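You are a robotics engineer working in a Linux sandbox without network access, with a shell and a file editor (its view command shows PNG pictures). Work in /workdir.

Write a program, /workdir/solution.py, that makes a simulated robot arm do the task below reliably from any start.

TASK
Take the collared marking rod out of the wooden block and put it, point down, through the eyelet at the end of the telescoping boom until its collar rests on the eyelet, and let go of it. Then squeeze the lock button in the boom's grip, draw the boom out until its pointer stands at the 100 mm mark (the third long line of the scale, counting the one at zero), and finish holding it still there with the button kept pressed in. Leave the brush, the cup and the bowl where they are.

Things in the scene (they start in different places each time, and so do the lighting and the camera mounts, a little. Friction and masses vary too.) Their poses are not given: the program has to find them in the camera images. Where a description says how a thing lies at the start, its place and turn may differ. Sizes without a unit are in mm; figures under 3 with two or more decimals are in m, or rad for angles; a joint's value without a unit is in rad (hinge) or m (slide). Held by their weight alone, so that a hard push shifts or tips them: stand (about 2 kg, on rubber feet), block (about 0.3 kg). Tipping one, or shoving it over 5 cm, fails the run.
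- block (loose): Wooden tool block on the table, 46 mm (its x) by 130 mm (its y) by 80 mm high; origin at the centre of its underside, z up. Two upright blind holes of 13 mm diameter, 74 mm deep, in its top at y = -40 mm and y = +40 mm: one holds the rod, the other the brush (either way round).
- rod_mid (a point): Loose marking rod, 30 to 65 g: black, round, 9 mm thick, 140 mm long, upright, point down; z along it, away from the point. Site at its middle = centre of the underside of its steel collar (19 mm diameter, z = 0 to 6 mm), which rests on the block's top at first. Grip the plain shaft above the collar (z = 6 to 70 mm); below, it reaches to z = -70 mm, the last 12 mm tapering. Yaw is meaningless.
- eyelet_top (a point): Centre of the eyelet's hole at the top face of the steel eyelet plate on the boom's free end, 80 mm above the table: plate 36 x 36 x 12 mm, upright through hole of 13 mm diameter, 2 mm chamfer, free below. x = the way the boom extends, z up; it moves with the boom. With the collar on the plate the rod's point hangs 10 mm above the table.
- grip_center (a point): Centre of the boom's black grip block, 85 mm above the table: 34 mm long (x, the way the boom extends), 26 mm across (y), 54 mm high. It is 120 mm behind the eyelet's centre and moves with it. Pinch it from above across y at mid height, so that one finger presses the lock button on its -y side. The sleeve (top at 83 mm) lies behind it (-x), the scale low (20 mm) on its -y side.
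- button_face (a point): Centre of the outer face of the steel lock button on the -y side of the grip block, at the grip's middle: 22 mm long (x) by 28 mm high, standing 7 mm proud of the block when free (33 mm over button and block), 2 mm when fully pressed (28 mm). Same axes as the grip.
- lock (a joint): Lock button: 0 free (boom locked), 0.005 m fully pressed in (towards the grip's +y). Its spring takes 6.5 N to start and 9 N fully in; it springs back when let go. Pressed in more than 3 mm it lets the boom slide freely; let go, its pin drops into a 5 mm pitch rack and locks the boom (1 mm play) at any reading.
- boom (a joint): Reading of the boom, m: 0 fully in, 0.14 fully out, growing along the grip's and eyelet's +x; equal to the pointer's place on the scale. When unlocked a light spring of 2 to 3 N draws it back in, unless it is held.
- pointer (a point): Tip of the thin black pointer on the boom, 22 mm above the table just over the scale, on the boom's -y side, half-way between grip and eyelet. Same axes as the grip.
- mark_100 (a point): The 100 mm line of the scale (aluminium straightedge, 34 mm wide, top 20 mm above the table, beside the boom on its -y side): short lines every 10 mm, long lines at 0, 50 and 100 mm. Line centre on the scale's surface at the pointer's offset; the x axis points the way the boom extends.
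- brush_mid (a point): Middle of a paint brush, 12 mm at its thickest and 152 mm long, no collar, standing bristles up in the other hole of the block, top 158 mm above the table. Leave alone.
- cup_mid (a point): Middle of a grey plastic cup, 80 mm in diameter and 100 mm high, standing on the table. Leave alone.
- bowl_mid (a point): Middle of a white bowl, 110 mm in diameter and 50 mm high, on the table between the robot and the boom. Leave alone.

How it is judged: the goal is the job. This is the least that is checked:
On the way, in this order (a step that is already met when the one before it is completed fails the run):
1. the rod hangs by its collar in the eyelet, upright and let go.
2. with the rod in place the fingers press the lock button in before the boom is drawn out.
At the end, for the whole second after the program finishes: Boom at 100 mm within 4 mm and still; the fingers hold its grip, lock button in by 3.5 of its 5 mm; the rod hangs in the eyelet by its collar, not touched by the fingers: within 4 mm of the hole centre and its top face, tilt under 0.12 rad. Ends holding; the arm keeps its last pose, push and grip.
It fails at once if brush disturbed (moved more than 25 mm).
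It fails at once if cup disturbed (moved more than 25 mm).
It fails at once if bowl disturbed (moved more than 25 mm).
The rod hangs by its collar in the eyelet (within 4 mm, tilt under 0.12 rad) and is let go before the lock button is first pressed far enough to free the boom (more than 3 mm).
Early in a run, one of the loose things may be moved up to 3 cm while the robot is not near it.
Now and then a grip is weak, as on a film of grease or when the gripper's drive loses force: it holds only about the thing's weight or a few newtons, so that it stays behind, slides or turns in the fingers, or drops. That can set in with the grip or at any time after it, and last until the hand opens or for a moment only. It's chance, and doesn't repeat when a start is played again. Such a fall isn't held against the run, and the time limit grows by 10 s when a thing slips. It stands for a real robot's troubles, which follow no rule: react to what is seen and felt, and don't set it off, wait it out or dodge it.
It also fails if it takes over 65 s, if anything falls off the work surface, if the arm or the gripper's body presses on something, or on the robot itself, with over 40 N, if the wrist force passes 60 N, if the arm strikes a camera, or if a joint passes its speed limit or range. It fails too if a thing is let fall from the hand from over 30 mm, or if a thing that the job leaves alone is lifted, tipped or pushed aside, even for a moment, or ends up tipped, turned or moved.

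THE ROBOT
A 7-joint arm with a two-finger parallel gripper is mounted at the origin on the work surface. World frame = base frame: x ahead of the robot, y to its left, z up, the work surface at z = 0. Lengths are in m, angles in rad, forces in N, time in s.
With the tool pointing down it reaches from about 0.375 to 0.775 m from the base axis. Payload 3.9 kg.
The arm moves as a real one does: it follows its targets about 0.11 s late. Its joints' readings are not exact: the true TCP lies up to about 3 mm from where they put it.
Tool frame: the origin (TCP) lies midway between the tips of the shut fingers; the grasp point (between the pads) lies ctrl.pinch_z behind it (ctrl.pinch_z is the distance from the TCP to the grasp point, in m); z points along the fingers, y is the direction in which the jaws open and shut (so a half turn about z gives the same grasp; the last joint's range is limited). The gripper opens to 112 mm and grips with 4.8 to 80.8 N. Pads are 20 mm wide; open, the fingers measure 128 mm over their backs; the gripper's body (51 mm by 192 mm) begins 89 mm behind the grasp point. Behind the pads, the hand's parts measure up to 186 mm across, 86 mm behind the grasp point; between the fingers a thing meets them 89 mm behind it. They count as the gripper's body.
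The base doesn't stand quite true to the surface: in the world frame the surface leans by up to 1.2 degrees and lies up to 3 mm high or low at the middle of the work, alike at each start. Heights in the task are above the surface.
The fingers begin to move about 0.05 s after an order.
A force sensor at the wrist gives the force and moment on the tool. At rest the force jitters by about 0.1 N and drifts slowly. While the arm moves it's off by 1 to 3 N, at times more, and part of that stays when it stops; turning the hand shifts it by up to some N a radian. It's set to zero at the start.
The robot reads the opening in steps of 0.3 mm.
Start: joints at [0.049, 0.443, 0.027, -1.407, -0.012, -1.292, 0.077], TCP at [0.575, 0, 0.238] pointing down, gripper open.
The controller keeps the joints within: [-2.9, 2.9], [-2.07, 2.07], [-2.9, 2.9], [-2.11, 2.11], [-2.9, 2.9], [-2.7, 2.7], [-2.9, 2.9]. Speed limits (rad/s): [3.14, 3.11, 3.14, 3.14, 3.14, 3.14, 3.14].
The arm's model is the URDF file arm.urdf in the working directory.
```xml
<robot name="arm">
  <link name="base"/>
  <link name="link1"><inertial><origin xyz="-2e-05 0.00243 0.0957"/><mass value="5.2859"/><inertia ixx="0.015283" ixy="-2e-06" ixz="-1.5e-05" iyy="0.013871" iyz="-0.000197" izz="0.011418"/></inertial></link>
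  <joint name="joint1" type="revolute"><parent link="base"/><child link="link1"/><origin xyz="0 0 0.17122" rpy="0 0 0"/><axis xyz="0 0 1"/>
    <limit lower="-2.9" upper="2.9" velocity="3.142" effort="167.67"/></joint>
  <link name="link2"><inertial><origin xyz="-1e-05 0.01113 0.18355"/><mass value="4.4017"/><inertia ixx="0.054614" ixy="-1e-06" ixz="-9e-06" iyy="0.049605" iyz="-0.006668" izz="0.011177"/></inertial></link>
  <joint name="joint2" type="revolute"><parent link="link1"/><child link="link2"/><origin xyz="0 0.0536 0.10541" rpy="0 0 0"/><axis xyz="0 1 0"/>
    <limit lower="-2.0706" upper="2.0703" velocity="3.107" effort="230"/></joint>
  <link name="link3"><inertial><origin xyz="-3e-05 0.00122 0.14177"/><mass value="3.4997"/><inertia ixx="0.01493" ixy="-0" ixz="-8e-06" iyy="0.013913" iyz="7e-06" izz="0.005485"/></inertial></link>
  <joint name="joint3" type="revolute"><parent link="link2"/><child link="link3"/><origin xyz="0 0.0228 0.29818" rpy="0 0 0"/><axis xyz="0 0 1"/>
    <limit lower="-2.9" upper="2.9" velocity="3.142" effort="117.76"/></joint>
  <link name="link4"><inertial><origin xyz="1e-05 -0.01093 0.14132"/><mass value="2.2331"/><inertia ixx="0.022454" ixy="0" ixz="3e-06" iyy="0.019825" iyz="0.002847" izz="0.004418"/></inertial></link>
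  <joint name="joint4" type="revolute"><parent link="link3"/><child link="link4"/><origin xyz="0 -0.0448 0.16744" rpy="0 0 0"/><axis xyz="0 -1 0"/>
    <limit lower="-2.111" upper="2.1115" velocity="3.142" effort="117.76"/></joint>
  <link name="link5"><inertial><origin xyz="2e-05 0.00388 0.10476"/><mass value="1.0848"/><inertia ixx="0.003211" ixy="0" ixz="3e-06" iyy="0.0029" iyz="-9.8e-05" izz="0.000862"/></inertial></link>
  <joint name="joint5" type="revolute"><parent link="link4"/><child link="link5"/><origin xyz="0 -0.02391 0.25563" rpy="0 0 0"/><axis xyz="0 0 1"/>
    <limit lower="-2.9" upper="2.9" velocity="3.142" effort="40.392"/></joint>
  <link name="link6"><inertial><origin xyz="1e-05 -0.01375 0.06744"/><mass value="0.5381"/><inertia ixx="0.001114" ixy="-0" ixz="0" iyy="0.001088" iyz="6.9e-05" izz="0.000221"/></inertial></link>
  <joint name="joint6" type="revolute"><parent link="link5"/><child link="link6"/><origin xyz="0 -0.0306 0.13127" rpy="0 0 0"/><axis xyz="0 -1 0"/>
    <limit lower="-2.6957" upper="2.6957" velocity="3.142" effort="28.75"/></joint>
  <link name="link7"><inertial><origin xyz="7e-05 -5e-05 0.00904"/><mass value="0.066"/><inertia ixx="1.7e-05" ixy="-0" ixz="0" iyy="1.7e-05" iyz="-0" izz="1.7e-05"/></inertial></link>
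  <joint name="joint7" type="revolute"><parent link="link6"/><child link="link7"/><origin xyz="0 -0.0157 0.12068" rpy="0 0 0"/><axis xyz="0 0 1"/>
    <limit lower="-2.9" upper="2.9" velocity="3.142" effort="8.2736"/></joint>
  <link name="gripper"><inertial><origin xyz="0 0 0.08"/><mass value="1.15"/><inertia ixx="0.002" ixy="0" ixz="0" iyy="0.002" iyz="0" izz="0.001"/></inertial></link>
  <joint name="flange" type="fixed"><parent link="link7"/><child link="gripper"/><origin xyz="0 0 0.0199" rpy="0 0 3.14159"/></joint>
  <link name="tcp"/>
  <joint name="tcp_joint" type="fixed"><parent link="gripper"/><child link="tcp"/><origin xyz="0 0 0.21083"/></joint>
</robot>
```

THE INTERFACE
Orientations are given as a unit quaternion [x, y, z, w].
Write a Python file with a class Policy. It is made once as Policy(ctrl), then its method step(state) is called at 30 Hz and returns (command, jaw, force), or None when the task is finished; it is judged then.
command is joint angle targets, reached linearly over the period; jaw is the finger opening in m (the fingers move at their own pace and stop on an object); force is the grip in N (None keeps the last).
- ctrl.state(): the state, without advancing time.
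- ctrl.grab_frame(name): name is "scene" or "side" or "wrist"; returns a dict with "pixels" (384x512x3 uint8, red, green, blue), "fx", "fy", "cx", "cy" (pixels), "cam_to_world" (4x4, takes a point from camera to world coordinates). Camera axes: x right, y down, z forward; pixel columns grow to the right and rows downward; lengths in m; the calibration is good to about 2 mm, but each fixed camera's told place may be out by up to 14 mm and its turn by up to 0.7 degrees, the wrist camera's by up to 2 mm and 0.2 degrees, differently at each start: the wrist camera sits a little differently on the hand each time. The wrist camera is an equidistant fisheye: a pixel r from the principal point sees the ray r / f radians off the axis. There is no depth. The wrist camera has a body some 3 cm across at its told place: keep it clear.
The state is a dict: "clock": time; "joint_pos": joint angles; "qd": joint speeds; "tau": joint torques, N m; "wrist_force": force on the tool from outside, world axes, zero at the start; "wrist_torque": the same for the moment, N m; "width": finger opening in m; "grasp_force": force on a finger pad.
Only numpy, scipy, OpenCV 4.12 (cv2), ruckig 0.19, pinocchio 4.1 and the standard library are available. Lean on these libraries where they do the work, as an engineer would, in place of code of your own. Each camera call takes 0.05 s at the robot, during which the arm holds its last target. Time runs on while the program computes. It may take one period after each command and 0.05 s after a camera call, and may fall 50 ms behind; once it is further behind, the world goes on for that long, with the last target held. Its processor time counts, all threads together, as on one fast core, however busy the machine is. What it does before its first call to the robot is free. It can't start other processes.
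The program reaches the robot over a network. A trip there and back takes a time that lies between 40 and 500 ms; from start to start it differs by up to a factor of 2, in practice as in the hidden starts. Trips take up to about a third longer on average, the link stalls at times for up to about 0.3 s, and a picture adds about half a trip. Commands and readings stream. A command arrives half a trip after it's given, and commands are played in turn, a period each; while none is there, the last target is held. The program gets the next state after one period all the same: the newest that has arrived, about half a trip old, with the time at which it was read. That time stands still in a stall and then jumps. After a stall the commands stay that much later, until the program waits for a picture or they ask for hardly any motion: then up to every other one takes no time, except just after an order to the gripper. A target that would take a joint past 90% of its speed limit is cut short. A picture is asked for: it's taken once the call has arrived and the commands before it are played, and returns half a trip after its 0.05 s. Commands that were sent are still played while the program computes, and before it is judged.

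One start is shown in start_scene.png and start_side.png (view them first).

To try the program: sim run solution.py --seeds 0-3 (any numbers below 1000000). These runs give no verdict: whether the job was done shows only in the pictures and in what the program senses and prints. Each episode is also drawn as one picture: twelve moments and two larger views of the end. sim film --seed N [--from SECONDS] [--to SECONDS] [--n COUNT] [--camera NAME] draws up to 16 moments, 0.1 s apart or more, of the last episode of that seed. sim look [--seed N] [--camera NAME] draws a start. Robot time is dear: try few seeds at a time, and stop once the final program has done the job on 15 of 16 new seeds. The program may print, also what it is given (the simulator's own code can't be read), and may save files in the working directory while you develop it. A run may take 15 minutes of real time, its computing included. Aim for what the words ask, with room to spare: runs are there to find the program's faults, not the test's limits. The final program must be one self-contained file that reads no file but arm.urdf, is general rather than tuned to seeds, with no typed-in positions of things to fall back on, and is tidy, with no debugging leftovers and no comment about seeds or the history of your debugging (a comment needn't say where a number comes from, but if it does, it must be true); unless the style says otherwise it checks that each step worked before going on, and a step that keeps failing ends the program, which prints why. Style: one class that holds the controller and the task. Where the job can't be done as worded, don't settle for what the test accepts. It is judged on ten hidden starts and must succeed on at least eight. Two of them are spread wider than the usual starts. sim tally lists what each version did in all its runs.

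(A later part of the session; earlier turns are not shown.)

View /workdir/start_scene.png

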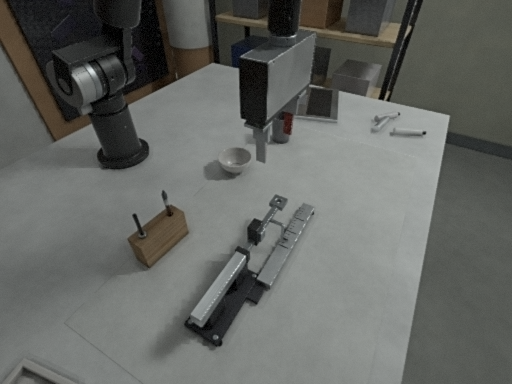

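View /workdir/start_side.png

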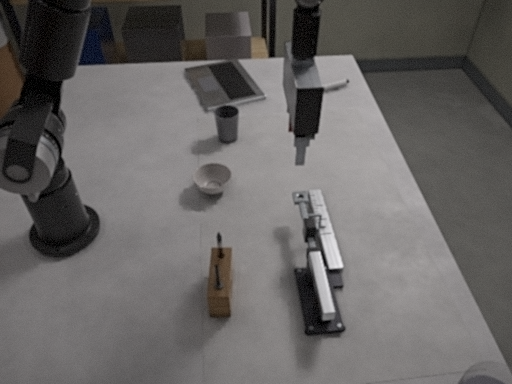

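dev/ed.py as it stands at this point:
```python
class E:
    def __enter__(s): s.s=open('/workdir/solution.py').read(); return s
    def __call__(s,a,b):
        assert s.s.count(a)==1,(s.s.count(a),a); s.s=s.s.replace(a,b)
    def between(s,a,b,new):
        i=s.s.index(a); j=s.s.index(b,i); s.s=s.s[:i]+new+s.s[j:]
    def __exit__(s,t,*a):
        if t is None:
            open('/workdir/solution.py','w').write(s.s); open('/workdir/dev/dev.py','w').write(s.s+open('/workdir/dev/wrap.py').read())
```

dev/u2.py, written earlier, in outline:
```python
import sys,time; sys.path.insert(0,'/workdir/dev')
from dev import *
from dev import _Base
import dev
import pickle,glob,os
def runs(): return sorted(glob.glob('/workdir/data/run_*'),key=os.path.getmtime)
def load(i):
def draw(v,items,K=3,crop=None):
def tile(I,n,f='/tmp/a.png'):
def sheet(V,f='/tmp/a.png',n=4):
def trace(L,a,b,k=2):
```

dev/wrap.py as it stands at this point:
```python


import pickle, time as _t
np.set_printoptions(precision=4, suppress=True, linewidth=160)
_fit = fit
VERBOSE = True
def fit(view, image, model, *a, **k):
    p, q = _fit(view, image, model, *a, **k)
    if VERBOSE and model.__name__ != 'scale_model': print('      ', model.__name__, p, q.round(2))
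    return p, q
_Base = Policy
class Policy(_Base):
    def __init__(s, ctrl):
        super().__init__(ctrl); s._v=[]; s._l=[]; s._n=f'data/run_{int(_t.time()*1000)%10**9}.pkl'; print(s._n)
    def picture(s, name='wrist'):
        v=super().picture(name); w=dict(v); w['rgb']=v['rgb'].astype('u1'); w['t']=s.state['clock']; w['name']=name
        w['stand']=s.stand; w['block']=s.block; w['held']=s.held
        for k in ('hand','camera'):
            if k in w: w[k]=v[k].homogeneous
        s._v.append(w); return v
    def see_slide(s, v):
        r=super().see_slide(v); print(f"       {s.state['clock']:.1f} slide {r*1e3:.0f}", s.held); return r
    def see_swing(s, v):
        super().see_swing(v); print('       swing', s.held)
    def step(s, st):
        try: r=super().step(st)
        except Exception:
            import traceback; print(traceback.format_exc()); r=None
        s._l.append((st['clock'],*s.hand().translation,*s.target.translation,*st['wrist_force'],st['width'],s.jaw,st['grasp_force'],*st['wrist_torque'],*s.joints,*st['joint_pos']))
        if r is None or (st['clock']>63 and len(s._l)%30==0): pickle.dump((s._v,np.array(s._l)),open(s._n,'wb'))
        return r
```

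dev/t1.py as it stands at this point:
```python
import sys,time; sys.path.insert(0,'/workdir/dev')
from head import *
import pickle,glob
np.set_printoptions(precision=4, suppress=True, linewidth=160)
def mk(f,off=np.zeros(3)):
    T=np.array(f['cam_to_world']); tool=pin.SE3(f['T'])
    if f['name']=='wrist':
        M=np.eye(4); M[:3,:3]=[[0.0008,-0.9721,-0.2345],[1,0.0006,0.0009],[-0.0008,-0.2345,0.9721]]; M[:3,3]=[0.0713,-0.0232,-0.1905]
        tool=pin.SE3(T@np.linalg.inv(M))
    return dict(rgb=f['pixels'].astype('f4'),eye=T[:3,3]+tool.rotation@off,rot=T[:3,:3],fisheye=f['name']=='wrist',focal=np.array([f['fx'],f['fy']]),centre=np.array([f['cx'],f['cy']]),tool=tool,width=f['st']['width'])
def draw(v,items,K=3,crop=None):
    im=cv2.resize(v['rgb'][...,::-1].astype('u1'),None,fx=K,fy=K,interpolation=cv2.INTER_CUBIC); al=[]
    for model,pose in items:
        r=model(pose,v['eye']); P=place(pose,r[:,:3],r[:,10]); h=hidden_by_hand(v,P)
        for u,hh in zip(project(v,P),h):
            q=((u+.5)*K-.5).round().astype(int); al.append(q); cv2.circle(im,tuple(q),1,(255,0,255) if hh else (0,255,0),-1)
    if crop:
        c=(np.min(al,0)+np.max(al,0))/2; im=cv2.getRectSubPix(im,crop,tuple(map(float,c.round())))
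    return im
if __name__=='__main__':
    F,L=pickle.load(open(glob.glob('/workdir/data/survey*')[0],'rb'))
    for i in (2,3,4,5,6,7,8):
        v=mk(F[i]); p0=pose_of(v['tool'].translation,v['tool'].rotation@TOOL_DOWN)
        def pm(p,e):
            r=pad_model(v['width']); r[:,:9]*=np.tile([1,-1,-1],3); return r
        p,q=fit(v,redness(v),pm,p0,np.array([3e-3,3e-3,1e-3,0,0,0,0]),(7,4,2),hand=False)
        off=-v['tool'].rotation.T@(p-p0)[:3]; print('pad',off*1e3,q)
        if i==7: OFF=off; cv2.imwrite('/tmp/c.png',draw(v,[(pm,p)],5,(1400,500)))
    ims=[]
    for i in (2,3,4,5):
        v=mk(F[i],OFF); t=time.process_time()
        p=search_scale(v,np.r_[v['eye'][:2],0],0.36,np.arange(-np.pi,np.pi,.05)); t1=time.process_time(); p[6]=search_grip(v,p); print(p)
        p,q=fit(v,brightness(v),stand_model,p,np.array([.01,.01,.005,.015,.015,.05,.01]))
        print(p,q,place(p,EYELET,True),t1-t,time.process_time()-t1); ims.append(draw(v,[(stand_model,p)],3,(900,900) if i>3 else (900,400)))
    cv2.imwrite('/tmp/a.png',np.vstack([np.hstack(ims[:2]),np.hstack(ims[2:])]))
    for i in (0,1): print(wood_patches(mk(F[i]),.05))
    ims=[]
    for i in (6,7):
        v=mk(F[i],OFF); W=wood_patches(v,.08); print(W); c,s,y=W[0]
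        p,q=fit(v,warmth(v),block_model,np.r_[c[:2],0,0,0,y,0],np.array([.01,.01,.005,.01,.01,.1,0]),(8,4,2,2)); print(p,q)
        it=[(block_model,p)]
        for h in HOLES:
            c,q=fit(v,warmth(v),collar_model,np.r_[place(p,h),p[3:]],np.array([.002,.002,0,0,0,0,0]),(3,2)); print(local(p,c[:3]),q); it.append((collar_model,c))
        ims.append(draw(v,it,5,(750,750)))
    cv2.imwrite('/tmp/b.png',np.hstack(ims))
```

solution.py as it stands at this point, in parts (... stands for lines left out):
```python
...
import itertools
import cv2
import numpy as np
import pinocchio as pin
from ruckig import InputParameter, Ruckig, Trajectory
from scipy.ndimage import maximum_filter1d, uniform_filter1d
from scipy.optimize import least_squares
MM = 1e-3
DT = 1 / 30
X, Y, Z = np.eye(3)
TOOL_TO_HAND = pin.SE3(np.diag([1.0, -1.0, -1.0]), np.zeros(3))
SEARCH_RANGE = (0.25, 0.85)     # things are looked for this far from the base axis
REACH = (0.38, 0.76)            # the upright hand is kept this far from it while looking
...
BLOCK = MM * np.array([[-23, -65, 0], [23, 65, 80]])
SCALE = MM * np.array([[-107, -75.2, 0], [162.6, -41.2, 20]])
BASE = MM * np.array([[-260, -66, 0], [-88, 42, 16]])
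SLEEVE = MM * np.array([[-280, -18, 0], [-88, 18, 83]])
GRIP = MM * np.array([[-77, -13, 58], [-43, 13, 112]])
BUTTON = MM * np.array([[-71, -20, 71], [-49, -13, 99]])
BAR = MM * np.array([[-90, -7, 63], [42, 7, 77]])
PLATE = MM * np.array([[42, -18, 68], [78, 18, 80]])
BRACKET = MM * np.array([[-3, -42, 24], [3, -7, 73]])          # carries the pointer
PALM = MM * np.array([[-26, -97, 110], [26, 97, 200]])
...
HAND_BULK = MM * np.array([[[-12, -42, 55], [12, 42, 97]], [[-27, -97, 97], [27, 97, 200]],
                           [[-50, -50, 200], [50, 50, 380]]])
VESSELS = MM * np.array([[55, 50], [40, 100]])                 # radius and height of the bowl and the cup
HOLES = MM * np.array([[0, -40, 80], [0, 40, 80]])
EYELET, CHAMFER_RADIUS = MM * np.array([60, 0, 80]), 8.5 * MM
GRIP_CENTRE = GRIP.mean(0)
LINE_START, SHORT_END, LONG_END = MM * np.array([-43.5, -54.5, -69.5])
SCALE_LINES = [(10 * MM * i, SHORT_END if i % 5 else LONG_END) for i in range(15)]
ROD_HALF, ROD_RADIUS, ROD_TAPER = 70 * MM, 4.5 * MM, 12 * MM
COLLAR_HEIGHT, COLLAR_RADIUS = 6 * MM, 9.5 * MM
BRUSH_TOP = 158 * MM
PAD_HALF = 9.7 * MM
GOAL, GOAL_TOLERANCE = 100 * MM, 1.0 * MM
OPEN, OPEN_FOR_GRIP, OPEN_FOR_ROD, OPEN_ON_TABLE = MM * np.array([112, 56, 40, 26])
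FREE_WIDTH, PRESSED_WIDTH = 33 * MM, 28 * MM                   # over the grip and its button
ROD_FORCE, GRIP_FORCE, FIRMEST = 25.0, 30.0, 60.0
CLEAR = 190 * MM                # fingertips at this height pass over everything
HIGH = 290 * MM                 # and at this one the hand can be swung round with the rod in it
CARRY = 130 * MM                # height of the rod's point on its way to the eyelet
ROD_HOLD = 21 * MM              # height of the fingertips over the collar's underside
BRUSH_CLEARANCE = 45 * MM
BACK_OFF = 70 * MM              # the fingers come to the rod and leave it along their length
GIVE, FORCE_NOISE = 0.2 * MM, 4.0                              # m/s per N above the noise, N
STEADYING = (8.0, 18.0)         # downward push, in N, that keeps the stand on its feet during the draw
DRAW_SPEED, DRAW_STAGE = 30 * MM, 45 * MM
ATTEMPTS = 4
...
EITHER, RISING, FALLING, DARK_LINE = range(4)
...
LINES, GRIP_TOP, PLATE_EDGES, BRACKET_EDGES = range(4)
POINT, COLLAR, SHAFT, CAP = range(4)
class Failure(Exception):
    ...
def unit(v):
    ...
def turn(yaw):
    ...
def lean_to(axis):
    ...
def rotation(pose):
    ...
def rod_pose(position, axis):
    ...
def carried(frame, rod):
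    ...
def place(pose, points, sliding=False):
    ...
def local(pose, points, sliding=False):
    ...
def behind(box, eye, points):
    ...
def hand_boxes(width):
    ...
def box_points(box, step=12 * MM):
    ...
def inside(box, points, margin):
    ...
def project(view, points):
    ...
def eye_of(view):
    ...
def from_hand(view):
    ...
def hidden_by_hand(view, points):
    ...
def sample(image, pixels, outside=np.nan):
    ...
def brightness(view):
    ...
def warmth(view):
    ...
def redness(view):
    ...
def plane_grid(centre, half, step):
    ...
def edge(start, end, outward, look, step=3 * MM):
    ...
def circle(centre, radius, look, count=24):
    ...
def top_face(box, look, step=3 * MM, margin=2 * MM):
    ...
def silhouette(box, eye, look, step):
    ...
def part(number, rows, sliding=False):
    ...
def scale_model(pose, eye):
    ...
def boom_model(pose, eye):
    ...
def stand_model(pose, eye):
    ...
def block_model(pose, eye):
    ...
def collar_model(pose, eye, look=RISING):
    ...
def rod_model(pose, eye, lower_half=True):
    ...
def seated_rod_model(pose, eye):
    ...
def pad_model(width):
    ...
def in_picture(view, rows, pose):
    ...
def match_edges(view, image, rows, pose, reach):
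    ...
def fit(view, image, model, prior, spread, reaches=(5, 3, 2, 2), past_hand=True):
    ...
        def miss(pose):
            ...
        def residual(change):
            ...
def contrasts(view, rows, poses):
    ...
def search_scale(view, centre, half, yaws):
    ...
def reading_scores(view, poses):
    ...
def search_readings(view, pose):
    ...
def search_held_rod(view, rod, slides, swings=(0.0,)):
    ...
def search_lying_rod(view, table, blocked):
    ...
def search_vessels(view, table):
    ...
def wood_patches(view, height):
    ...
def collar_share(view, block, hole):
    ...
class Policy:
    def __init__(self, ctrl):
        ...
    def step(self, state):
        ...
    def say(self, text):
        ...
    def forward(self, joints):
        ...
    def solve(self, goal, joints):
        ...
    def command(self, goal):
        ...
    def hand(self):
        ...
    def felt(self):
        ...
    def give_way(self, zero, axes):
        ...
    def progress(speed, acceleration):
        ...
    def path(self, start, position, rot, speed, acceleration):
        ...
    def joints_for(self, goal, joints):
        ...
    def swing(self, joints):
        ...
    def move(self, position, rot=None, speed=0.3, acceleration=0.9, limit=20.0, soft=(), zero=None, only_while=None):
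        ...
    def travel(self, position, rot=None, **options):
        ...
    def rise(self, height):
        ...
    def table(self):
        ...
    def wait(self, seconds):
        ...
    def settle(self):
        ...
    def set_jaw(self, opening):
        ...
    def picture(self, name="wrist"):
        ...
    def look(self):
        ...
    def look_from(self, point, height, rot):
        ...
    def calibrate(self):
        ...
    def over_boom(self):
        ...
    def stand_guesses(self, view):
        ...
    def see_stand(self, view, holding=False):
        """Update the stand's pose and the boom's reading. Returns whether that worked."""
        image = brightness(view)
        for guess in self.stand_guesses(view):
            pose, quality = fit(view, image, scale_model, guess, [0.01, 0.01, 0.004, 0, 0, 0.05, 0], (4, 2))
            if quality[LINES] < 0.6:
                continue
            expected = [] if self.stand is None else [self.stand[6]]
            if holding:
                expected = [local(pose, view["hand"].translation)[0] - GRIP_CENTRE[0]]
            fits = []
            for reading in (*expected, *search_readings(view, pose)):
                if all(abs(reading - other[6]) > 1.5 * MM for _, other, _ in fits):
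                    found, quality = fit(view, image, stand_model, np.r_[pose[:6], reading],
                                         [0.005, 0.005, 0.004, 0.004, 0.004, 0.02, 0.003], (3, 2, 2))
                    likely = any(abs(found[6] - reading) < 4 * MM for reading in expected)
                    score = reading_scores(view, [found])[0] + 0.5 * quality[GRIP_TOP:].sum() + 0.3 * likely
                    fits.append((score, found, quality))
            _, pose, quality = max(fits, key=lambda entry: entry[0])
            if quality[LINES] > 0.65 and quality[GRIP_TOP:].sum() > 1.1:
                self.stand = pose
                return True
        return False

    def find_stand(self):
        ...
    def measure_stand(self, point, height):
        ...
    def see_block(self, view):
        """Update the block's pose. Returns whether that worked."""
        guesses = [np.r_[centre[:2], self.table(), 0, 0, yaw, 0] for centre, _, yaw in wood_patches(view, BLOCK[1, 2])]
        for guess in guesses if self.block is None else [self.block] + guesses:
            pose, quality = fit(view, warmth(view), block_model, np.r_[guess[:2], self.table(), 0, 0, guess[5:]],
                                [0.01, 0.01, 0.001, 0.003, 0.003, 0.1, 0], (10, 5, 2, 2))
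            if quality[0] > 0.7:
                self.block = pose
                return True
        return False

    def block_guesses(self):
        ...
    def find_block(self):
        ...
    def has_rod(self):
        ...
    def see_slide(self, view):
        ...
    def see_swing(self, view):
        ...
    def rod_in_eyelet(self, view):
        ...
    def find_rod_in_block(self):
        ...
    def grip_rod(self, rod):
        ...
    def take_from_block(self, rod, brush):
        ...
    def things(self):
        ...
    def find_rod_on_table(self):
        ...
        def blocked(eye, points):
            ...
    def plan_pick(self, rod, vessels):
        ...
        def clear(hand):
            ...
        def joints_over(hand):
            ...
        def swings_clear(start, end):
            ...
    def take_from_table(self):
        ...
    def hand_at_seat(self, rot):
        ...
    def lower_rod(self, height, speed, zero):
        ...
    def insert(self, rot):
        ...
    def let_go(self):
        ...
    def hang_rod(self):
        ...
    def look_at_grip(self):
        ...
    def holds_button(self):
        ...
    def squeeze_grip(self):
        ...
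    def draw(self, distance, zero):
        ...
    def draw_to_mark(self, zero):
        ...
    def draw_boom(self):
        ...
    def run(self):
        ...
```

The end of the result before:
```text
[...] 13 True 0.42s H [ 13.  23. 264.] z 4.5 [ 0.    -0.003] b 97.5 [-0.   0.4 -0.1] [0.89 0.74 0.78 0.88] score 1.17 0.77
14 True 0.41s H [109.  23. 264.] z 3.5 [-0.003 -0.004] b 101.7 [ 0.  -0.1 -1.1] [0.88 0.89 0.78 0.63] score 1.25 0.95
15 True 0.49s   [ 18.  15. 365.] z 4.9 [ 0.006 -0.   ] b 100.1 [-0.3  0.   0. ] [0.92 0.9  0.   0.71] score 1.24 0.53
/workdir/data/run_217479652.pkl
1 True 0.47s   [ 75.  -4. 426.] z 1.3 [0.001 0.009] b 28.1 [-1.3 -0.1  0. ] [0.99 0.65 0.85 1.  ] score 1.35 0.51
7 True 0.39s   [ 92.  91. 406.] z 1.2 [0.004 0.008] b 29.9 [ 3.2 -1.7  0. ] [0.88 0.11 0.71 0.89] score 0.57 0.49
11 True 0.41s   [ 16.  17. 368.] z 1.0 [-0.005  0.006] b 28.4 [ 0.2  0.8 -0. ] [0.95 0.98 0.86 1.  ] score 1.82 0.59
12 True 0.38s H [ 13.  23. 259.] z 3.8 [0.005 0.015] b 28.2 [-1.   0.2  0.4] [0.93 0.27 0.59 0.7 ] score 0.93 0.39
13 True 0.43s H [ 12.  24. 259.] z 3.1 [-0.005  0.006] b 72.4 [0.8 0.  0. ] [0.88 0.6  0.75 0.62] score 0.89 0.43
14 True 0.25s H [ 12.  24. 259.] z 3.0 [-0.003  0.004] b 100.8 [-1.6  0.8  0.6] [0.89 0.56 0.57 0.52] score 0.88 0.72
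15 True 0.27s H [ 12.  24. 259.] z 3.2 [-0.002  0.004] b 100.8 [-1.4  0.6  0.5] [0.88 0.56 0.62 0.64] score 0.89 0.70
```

```bash
cd /workdir/dev; python - <<'EOF'
from ed import E
with E() as e:
    e("view, image, stand_model, np.r_[pose[:6], reading],","view, image, stand_model, np.r_[pose[:3], 0, 0, pose[5], reading],")
    e("[0.01, 0.01, 0.001, 0.003, 0.003, 0.1, 0]","[0.01, 0.01, 0, 0, 0, 0.1, 0]")
s=open('wrap.py').read()
s=s.replace("model.__name__ != 'scale_model'","model.__name__ not in ('scale_model','stand_model','<lambda>','block_model')").replace("    def step(s, st):","""    def see_stand(s, v, holding=False):
        r=super().see_stand(v,holding); print(f"       {s.state['clock']:.1f} stand", r, s.stand); return r
    def step(s, st):""")
open('wrap.py','w').write(s)
with E() as e: pass
open('drop.py','w').write('''
_Logged = Policy
class Policy(_Logged):
    _k = 0
    def plan_pick(s, rod, vessels):
        print('rod', rod, vessels); r=super().plan_pick(rod, vessels); print(r[0].translation, r[0].rotation[2], r[1], r[2]); return r
    def step(s, st):
        r = super().step(st)
        if r is not None and s._k < 10 and (s._k or (s.held is not None and s.hand().translation[2] > .2 and np.linalg.norm((s.hand().translation-place(s.stand,EYELET,True))[:2]) < .085)):
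            s._k += 1; return r[0], 0.02, r[2]
        return r
''')
EOF
cd ..; cat dev/dev.py dev/drop.py > dev/devdrop.py; sim run dev/devdrop.py --seeds 6-9 | cut -c1-200
```

```text
seed 6: ran (12.16 s, 0.53 s of it while the program computed)
  peaks (forces smoothed over 0.04 s; joint_speed as a share of its limit): {'wrist_N': 1.24, 'joint_speed': 0.62}
  printed:
    data/run_217808129.pkl
           0.0 stand True [ 0.5663 -0.0663  0.0035 -0.0024  0.0127  1.4874  0.0148]
     10.7 s  giving up: the rod's collar cannot be made out on the block
seed 7: stopped at 65.00 s: out of time (65.0 s, 1.25 s of it while the program computed)
  peaks (forces smoothed over 0.04 s; joint_speed as a share of its limit): {'wrist_N': 14.14, 'joint_speed': 0.56}
  printed:
    data/run_217808140.pkl
           0.0 stand True [ 0.6108  0.0219  0.0002 -0.0026  0.0043  1.4884  0.0282]
           collar_model [ 0.434  -0.1447  0.0802  0.      0.      0.      0.    ] [0.75 0.   0.   0.  ]
           5.2 slide 2 [-0.0012  0.     -0.023   0.      0.0005  0.      0.    ]
           6.3 slide 0 [-0.0012  0.     -0.023   0.      0.0005  0.      0.    ]
      8.7 s  the rod has left the fingers
           10.2 stand True [ 0.5995  0.0128  0.0026 -0.0023  0.0032  1.4862  0.0293]
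           seated_rod_model [ 0.6069  0.1036  0.0824  0.025  -0.0088  0.      0.    ] [0.   0.7  0.27 0.2 ]
           rod_model [ 0.5104  0.0566  0.0121 -0.5332  1.4884  0.      0.    ] [1.   0.8  1.   0.25]
           rod_model [ 0.5164  0.0572  0.0121  0.4753 -1.4954  0.      0.    ] [0.22 0.8  0.95 0.5 ]
           rod_model [ 0.5102  0.0565  0.0121 -0.557   1.5285  0.      0.    ] [1.  0.7 1.  1. ]
           rod_model [ 0.5116  0.057   0.0121  0.5402 -1.4898  0.      0.    ] [0.78 0.5  0.91 0.5 ]
     15.5 s  the rod lies on the table
    rod [ 0.5102  0.0565  0.0121 -0.5378  1.4759  0.      0.    ] [(array([0.3586, 0.1331]), np.float64(0.055), np.float64(0.05)), (array([0.3599, 0.1239]), np.float64(0.055), np.float64(0.05))]
    [0.5347 0.0652 0.0111] [-0.2896 -0.1987  0.9363] [ 0.3243  0.5969  0.0353 -1.0974 -0.2122 -1.7512  0.0312] [ 0.7635  0.9595  0.0004 -1.1011 -0.9851 -1.9262  2.2605]
           22.3 slide 28 [-0.0523  0.     -0.0136  0.      1.2717  0.      0.    ]
           swing [-0.0566  0.     -0.0246  0.      1.1217  0.      0.    ]
           27.9 slide 0 [-0.0566  0.     -0.0246  0.      1.1217  0.      0.    ]
           29.2 slide 0 [-0.0566  0.     -0.0246  0.      1.1217  0.      0.    ]
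           32.1 slide 0 [-0.0566  0.     -0.0246  0.      1.1217  0.      0.    ]
           38.4 stand True [0.5992 0.0131 0.0032 0.001  0.0047 1.4862 0.0298]
           seated_rod_model [ 0.6073  0.1052  0.0832  0.0336 -0.005   0.      0.    ] [0.   0.6  0.32 0.25]
           rod_model [ 0.2252 -0.1308  0.0127 -1.5739  0.0864  0.      0.    ] [0.03 0.   0.   0.  ]
           rod_model [ 0.2282 -0.1121  0.0127  1.569  -0.0819  0.      0.    ] [0.02 0.   0.   0.  ]
           rod_model [ 0.5991  0.1     0.0127 -1.5686  0.1334  0.      0.    ] [0.6  0.5  1.   0.62]
           rod_model [ 0.5994  0.1019  0.0127  1.548  -0.134   0.      0.    ] [0.78 0.75 0.95 0.38]
           rod_model [ 0.6191  0.1342  0.0127 -1.5722  0.1676  0.      0.    ] [0.65 0.3  0.64 0.25]
           rod_model [ 0.6194  0.1374  0.0127  1.5742 -0.1622  0.      0.    ] [0.65 0.15 0.86 0.25]
     45.1 s  the rod lies on the table
    rod [ 0.6191  0.1342  0.0127 -1.5619  0.1665  0.      0.    ] []
    [0.6218 0.1601 0.0098] [0.5646 0.     0.8253] [ 0.5908  0.922   0.01   -0.6376 -0.4911 -1.9544  2.1756] [ 0.7339  0.6235  0.0434 -1.4653 -0.9034 -1.5517 -0.9477]
     52.9 s  the fingers missed the rod
           59.4 stand True [ 0.5995  0.013   0.0025 -0.0026  0.0026  1.4866  0.0293]
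           seated_rod_model [ 0.6069  0.1034  0.0822  0.0316 -0.0071  0.      0.    ] [0.   0.45 0.36 0.3 ]
           rod_model [ 0.2236 -0.1315  0.012  -1.5561  0.0727  0.      0.    ] [0.03 0.1  0.   0.  ]
           rod_model [ 0.2239 -0.1255  0.012   1.5881 -0.0756  0.      0.    ] [0.   0.1  0.   0.62]
           rod_model [ 0.5989  0.1039  0.012  -1.5792  0.126   0.      0.    ] [0.62 0.55 1.   0.38]
           rod_model [ 0.5991  0.1023  0.012   1.5876 -0.1469  0.      0.    ] [0.78 0.85 0.86 0.12]
seed 8: ran (32.47 s, 1.07 s of it while the program computed)
  peaks (forces smoothed over 0.04 s; joint_speed as a share of its limit): {'wrist_N': 27.81, 'joint_speed': 0.56}
  printed:
    data/run_217808181.pkl
           0.0 stand True [0.5796 0.0546 0.0016 0.0069 0.0067 1.8073 0.0105]
           collar_model [ 0.4351 -0.0865  0.0816  0.      0.      0.      0.    ] [0.75 0.   0.   0.  ]
           6.0 slide 4 [-0.001   0.     -0.025   0.      0.0004  0.      0.    ]
           7.0 slide 0 [-0.001   0.     -0.025   0.      0.0004  0.      0.    ]
      9.1 s  the rod has left the fingers
           10.7 stand True [ 0.5981  0.0573  0.0039 -0.0032  0.0003  1.8035  0.0096]
           11.9 stand True [ 0.5982  0.0572  0.0032 -0.0028  0.0012  1.8044  0.0093]
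           seated_rod_model [0.5821 0.1265 0.083  0.0494 0.0193 0.     0.    ] [0.   0.65 0.36 0.1 ]
           rod_model [ 0.4929  0.0374  0.0127 -1.145   1.0935  0.      0.    ] [1.  0.7 1.  0. ]
           rod_model [ 0.4933  0.0378  0.0127  1.1315 -1.0887  0.      0.    ] [0.75 0.65 0.91 0.5 ]
           rod_model [ 0.493   0.0373  0.0127 -1.154   1.0986  0.      0.    ] [1.   0.65 1.   0.  ]
           rod_model [ 0.4934  0.0378  0.0127  1.141  -1.0919  0.      0.    ] [0.75 0.6  0.86 0.75]
     16.8 s  the rod lies on the table
    rod [ 0.493   0.0373  0.0127 -1.1377  1.0831  0.      0.    ] [(array([0.3782, 0.1175]), np.float64(0.055), np.float64(0.05))]
    [0.5109 0.0562 0.013 ] [-0.4263 -0.1987  0.8825] [ 0.4269  0.5549  0.0385 -1.2301 -0.346  -1.7247 -0.29  ] [-0.221   1.1763  0.0883 -0.3022  0.948  -2.3291 -1.89  ]
           23.6 slide -1 [-0.0225  0.     -0.0086  0.      1.1215  0.      0.    ]
           swing [-0.0243  0.     -0.0032  0.      1.3615  0.      0.    ]
           29.0 slide 9 [-0.0327  0.     -0.005   0.      1.3615  0.      0.    ]
           30.3 slide -4 [-0.0288  0.     -0.0041  0.      1.3615  0.      0.    ]
     30.3 s  the rod stopped short of its seat
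     31.1 s  giving up: the hand ran into something
seed 9: stopped at 65.00 s: out of time (65.0 s, 1.83 s of it while the program computed)
  peaks (forces smoothed over 0.04 s; joint_speed as a share of its limit): {'wrist_N': 13.77, 'joint_speed': 0.51}
  printed:
    data/run_217808147.pkl
           0.0 stand True [0.6169 0.0435 0.0037 0.0011 0.0022 1.8009 0.0547]
           collar_model [0.4223 0.0095 0.0837 0.     0.     0.     0.    ] [0.9 0.  0.  0. ]
           5.7 slide 5 [-0.0003  0.     -0.026   0.      0.0003  0.      0.    ]
           6.7 slide 0 [-0.0003  0.     -0.026   0.      0.0003  0.      0.    ]
      8.8 s  the rod has left the fingers
           10.4 stand True [ 0.6374  0.0513  0.0045 -0.0052 -0.004   1.7968  0.0542]
           11.3 stand True [ 0.6376  0.051   0.0041 -0.0038 -0.0036  1.7995  0.0544]
           seated_rod_model [ 0.6121  0.1642  0.0836  0.0408 -0.0106  0.      0.    ] [0.   0.7  0.32 0.3 ]
           rod_model [ 0.5178  0.1016  0.0136 -0.736   1.4132  0.      0.    ] [0.45 0.7  0.64 0.88]
           rod_model [ 0.5191  0.1027  0.0136  0.7286 -1.3941  0.      0.    ] [0.6  0.55 0.45 0.75]
           rod_model [ 0.5151  0.1009  0.0136 -0.6593  1.3907  0.      0.    ] [1.   0.45 0.77 1.  ]
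           rod_model [ 0.518   0.1022  0.0136  0.6789 -1.4303  0.      0.    ] [0.6  0.55 0.91 0.5 ]
           rod_model [ 0.5177  0.1024  0.0136 -0.731   1.4329  0.      0.    ] [0.28 0.85 0.82 0.5 ]
           rod_model [ 0.518   0.1041  0.0136  0.6783 -1.4309  0.      0.    ] [0.68 0.7  0.5  0.5 ]
     18.2 s  the rod lies on the table
    rod [ 0.5151  0.1009  0.0136 -0.6729  1.4194  0.      0.    ] [(array([0.3938, 0.1653]), np.float64(0.055), np.float64(0.05)), (array([0.4398, 0.3133]), np.float64(0.04), np.float64(0.1)), (array(
    [0.5386 0.1121 0.014 ] [-0.4263 -0.1987  0.8825] [ 0.404   0.7859  0.0406 -0.8079 -0.231  -1.9967 -0.0051] [ 0.8246  0.9179  0.0051 -1.044  -0.9142 -1.8684  2.2025]
           25.3 slide 0 [-0.0235  0.     -0.0086  0.      1.1215  0.      0.    ]
     27.6 s  the rod has left the fingers
           30.9 stand True [ 0.6375  0.051   0.0042 -0.0064 -0.0035  1.7977  0.054 ]
           seated_rod_model [0.6096 0.1648 0.0834 0.0483 0.0315 0.     0.    ] [0.   0.6  0.55 0.4 ]
           rod_model [ 0.5425  0.0987  0.0137 -0.8172  1.3907  0.      0.    ] [1.   0.95 1.   1.  ]
           rod_model [ 0.5435  0.0993  0.0137  0.7979 -1.3672  0.      0.    ] [0.8  0.9  0.86 0.75]
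           rod_model [ 0.543   0.0987  0.0137 -0.8123  1.3878  0.      0.    ] [0.98 0.95 1.   1.  ]
           rod_model [ 0.5442  0.0995  0.0137  0.7913 -1.3557  0.      0.    ] [0.8  0.55 0.91 0.75]
     35.4 s  the rod lies on the table
    rod [ 0.543   0.0987  0.0137 -0.7935  1.3557  0.      0.    ] [(array([0.3963, 0.1672]), np.float64(0.055), np.float64(0.05)), (array([0.3927, 0.1657]), np.float64(0.055), np.float64(0.05))]
    [0.5657 0.1114 0.0113] [-0.1465 -0.1987  0.9691] [ 0.3946  0.5131  0.0369 -1.2031 -0.2303 -1.5584 -0.0683] [ 0.8793  0.9883  0.0011 -1.1953 -1.1204 -1.9144  2.3043]
           42.3 slide 36 [-0.0621  0.     -0.0042  0.      1.421   0.      0.    ]
           swing [-0.0621  0.     -0.0042  0.      1.421   0.      0.    ]
           47.9 slide 0 [-0.0621  0.     -0.0042  0.      1.421   0.      0.    ]
           49.1 slide 0 [-0.0621  0.     -0.0042  0.      1.421   0.      0.    ]
           52.0 slide -43 [-0.0196  0.      0.0022  0.      1.421   0.      0.    ]
     52.0 s  the rod stopped short of its seat
           54.4 stand False [ 0.6375  0.051   0.0042 -0.0064 -0.0035  1.7977  0.054 ]
           54.4 slide 44 [-0.0631  0.     -0.0043  0.      1.421   0.      0.    ]
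           swing [-0.0631  0.     -0.0043  0.      1.421   0.      0.    ]
           55.9 slide 0 [-0.0631  0.     -0.0043  0.      1.421   0.      0.    ]
           57.1 slide 0 [-0.0631  0.     -0.0043  0.      1.421   0.      0.    ]
           60.1 slide 0 [-0.0631  0.     -0.0043  0.      1.421   0.      0.    ]
seed 6 drawn, picture: /workdir/pics/film_14_6.png
seed 7 drawn, picture: /workdir/pics/film_14_7.png
seed 8 drawn, picture: /workdir/pics/film_14_8.png
seed 9 drawn, picture: /workdir/pics/film_14_9.png
4 run
```

```bash
cd /workdir; python - <<'EOF'
import sys; sys.path.insert(0,'dev')
from u2 import *
V,L=load('data/run_217808129.pkl'); I=[]
for v in V[3:5]:
    b=V[4]['block']
    for s in ([0.01, 0.01, 0, 0, 0, 0.1, 0],[0.01, 0.01, .003, 0, 0, 0.1, 0]):
        p,q=fit(v,warmth(v),block_model,b,s,(10,5,2,2)); print(p,q)
        I.append(draw(v,[(block_model,p)],4,(450,700)))
tile(I,4)
I=[]
for n,a,b in (('140',21,33),('181',23,31),('147',25,28),('147',42,53)):
    V,L=load(f'data/run_217808{n}.pkl')
    for v in [v for v in V if a<v['t']<b][:4]:
        I.append(cv2.putText(draw(from_hand(v),[(rod_model,v['held'])],2)[:600,380:820].copy(),f"{n} {v['t']:.1f}",(5,20),0,.6,(0,255,255)))
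tile(I,5,'/tmp/b.png')
EOF
```

View /tmp/a.png

View /tmp/b.png

```text
[ 0.3813 -0.226   0.0035  0.      0.      2.8525  0.    ] [0.8293 0.     0.     0.    ]
[ 0.3816 -0.2257  0.0007  0.      0.      2.8469  0.    ] [0.939 0.    0.    0.   ]
[ 0.3808 -0.2255  0.0035  0.      0.      2.8553  0.    ] [0.5909 0.     0.     0.    ]
[ 0.3815 -0.2253  0.0003  0.      0.      2.8557  0.    ] [0.6333 0.     0.     0.    ]
```

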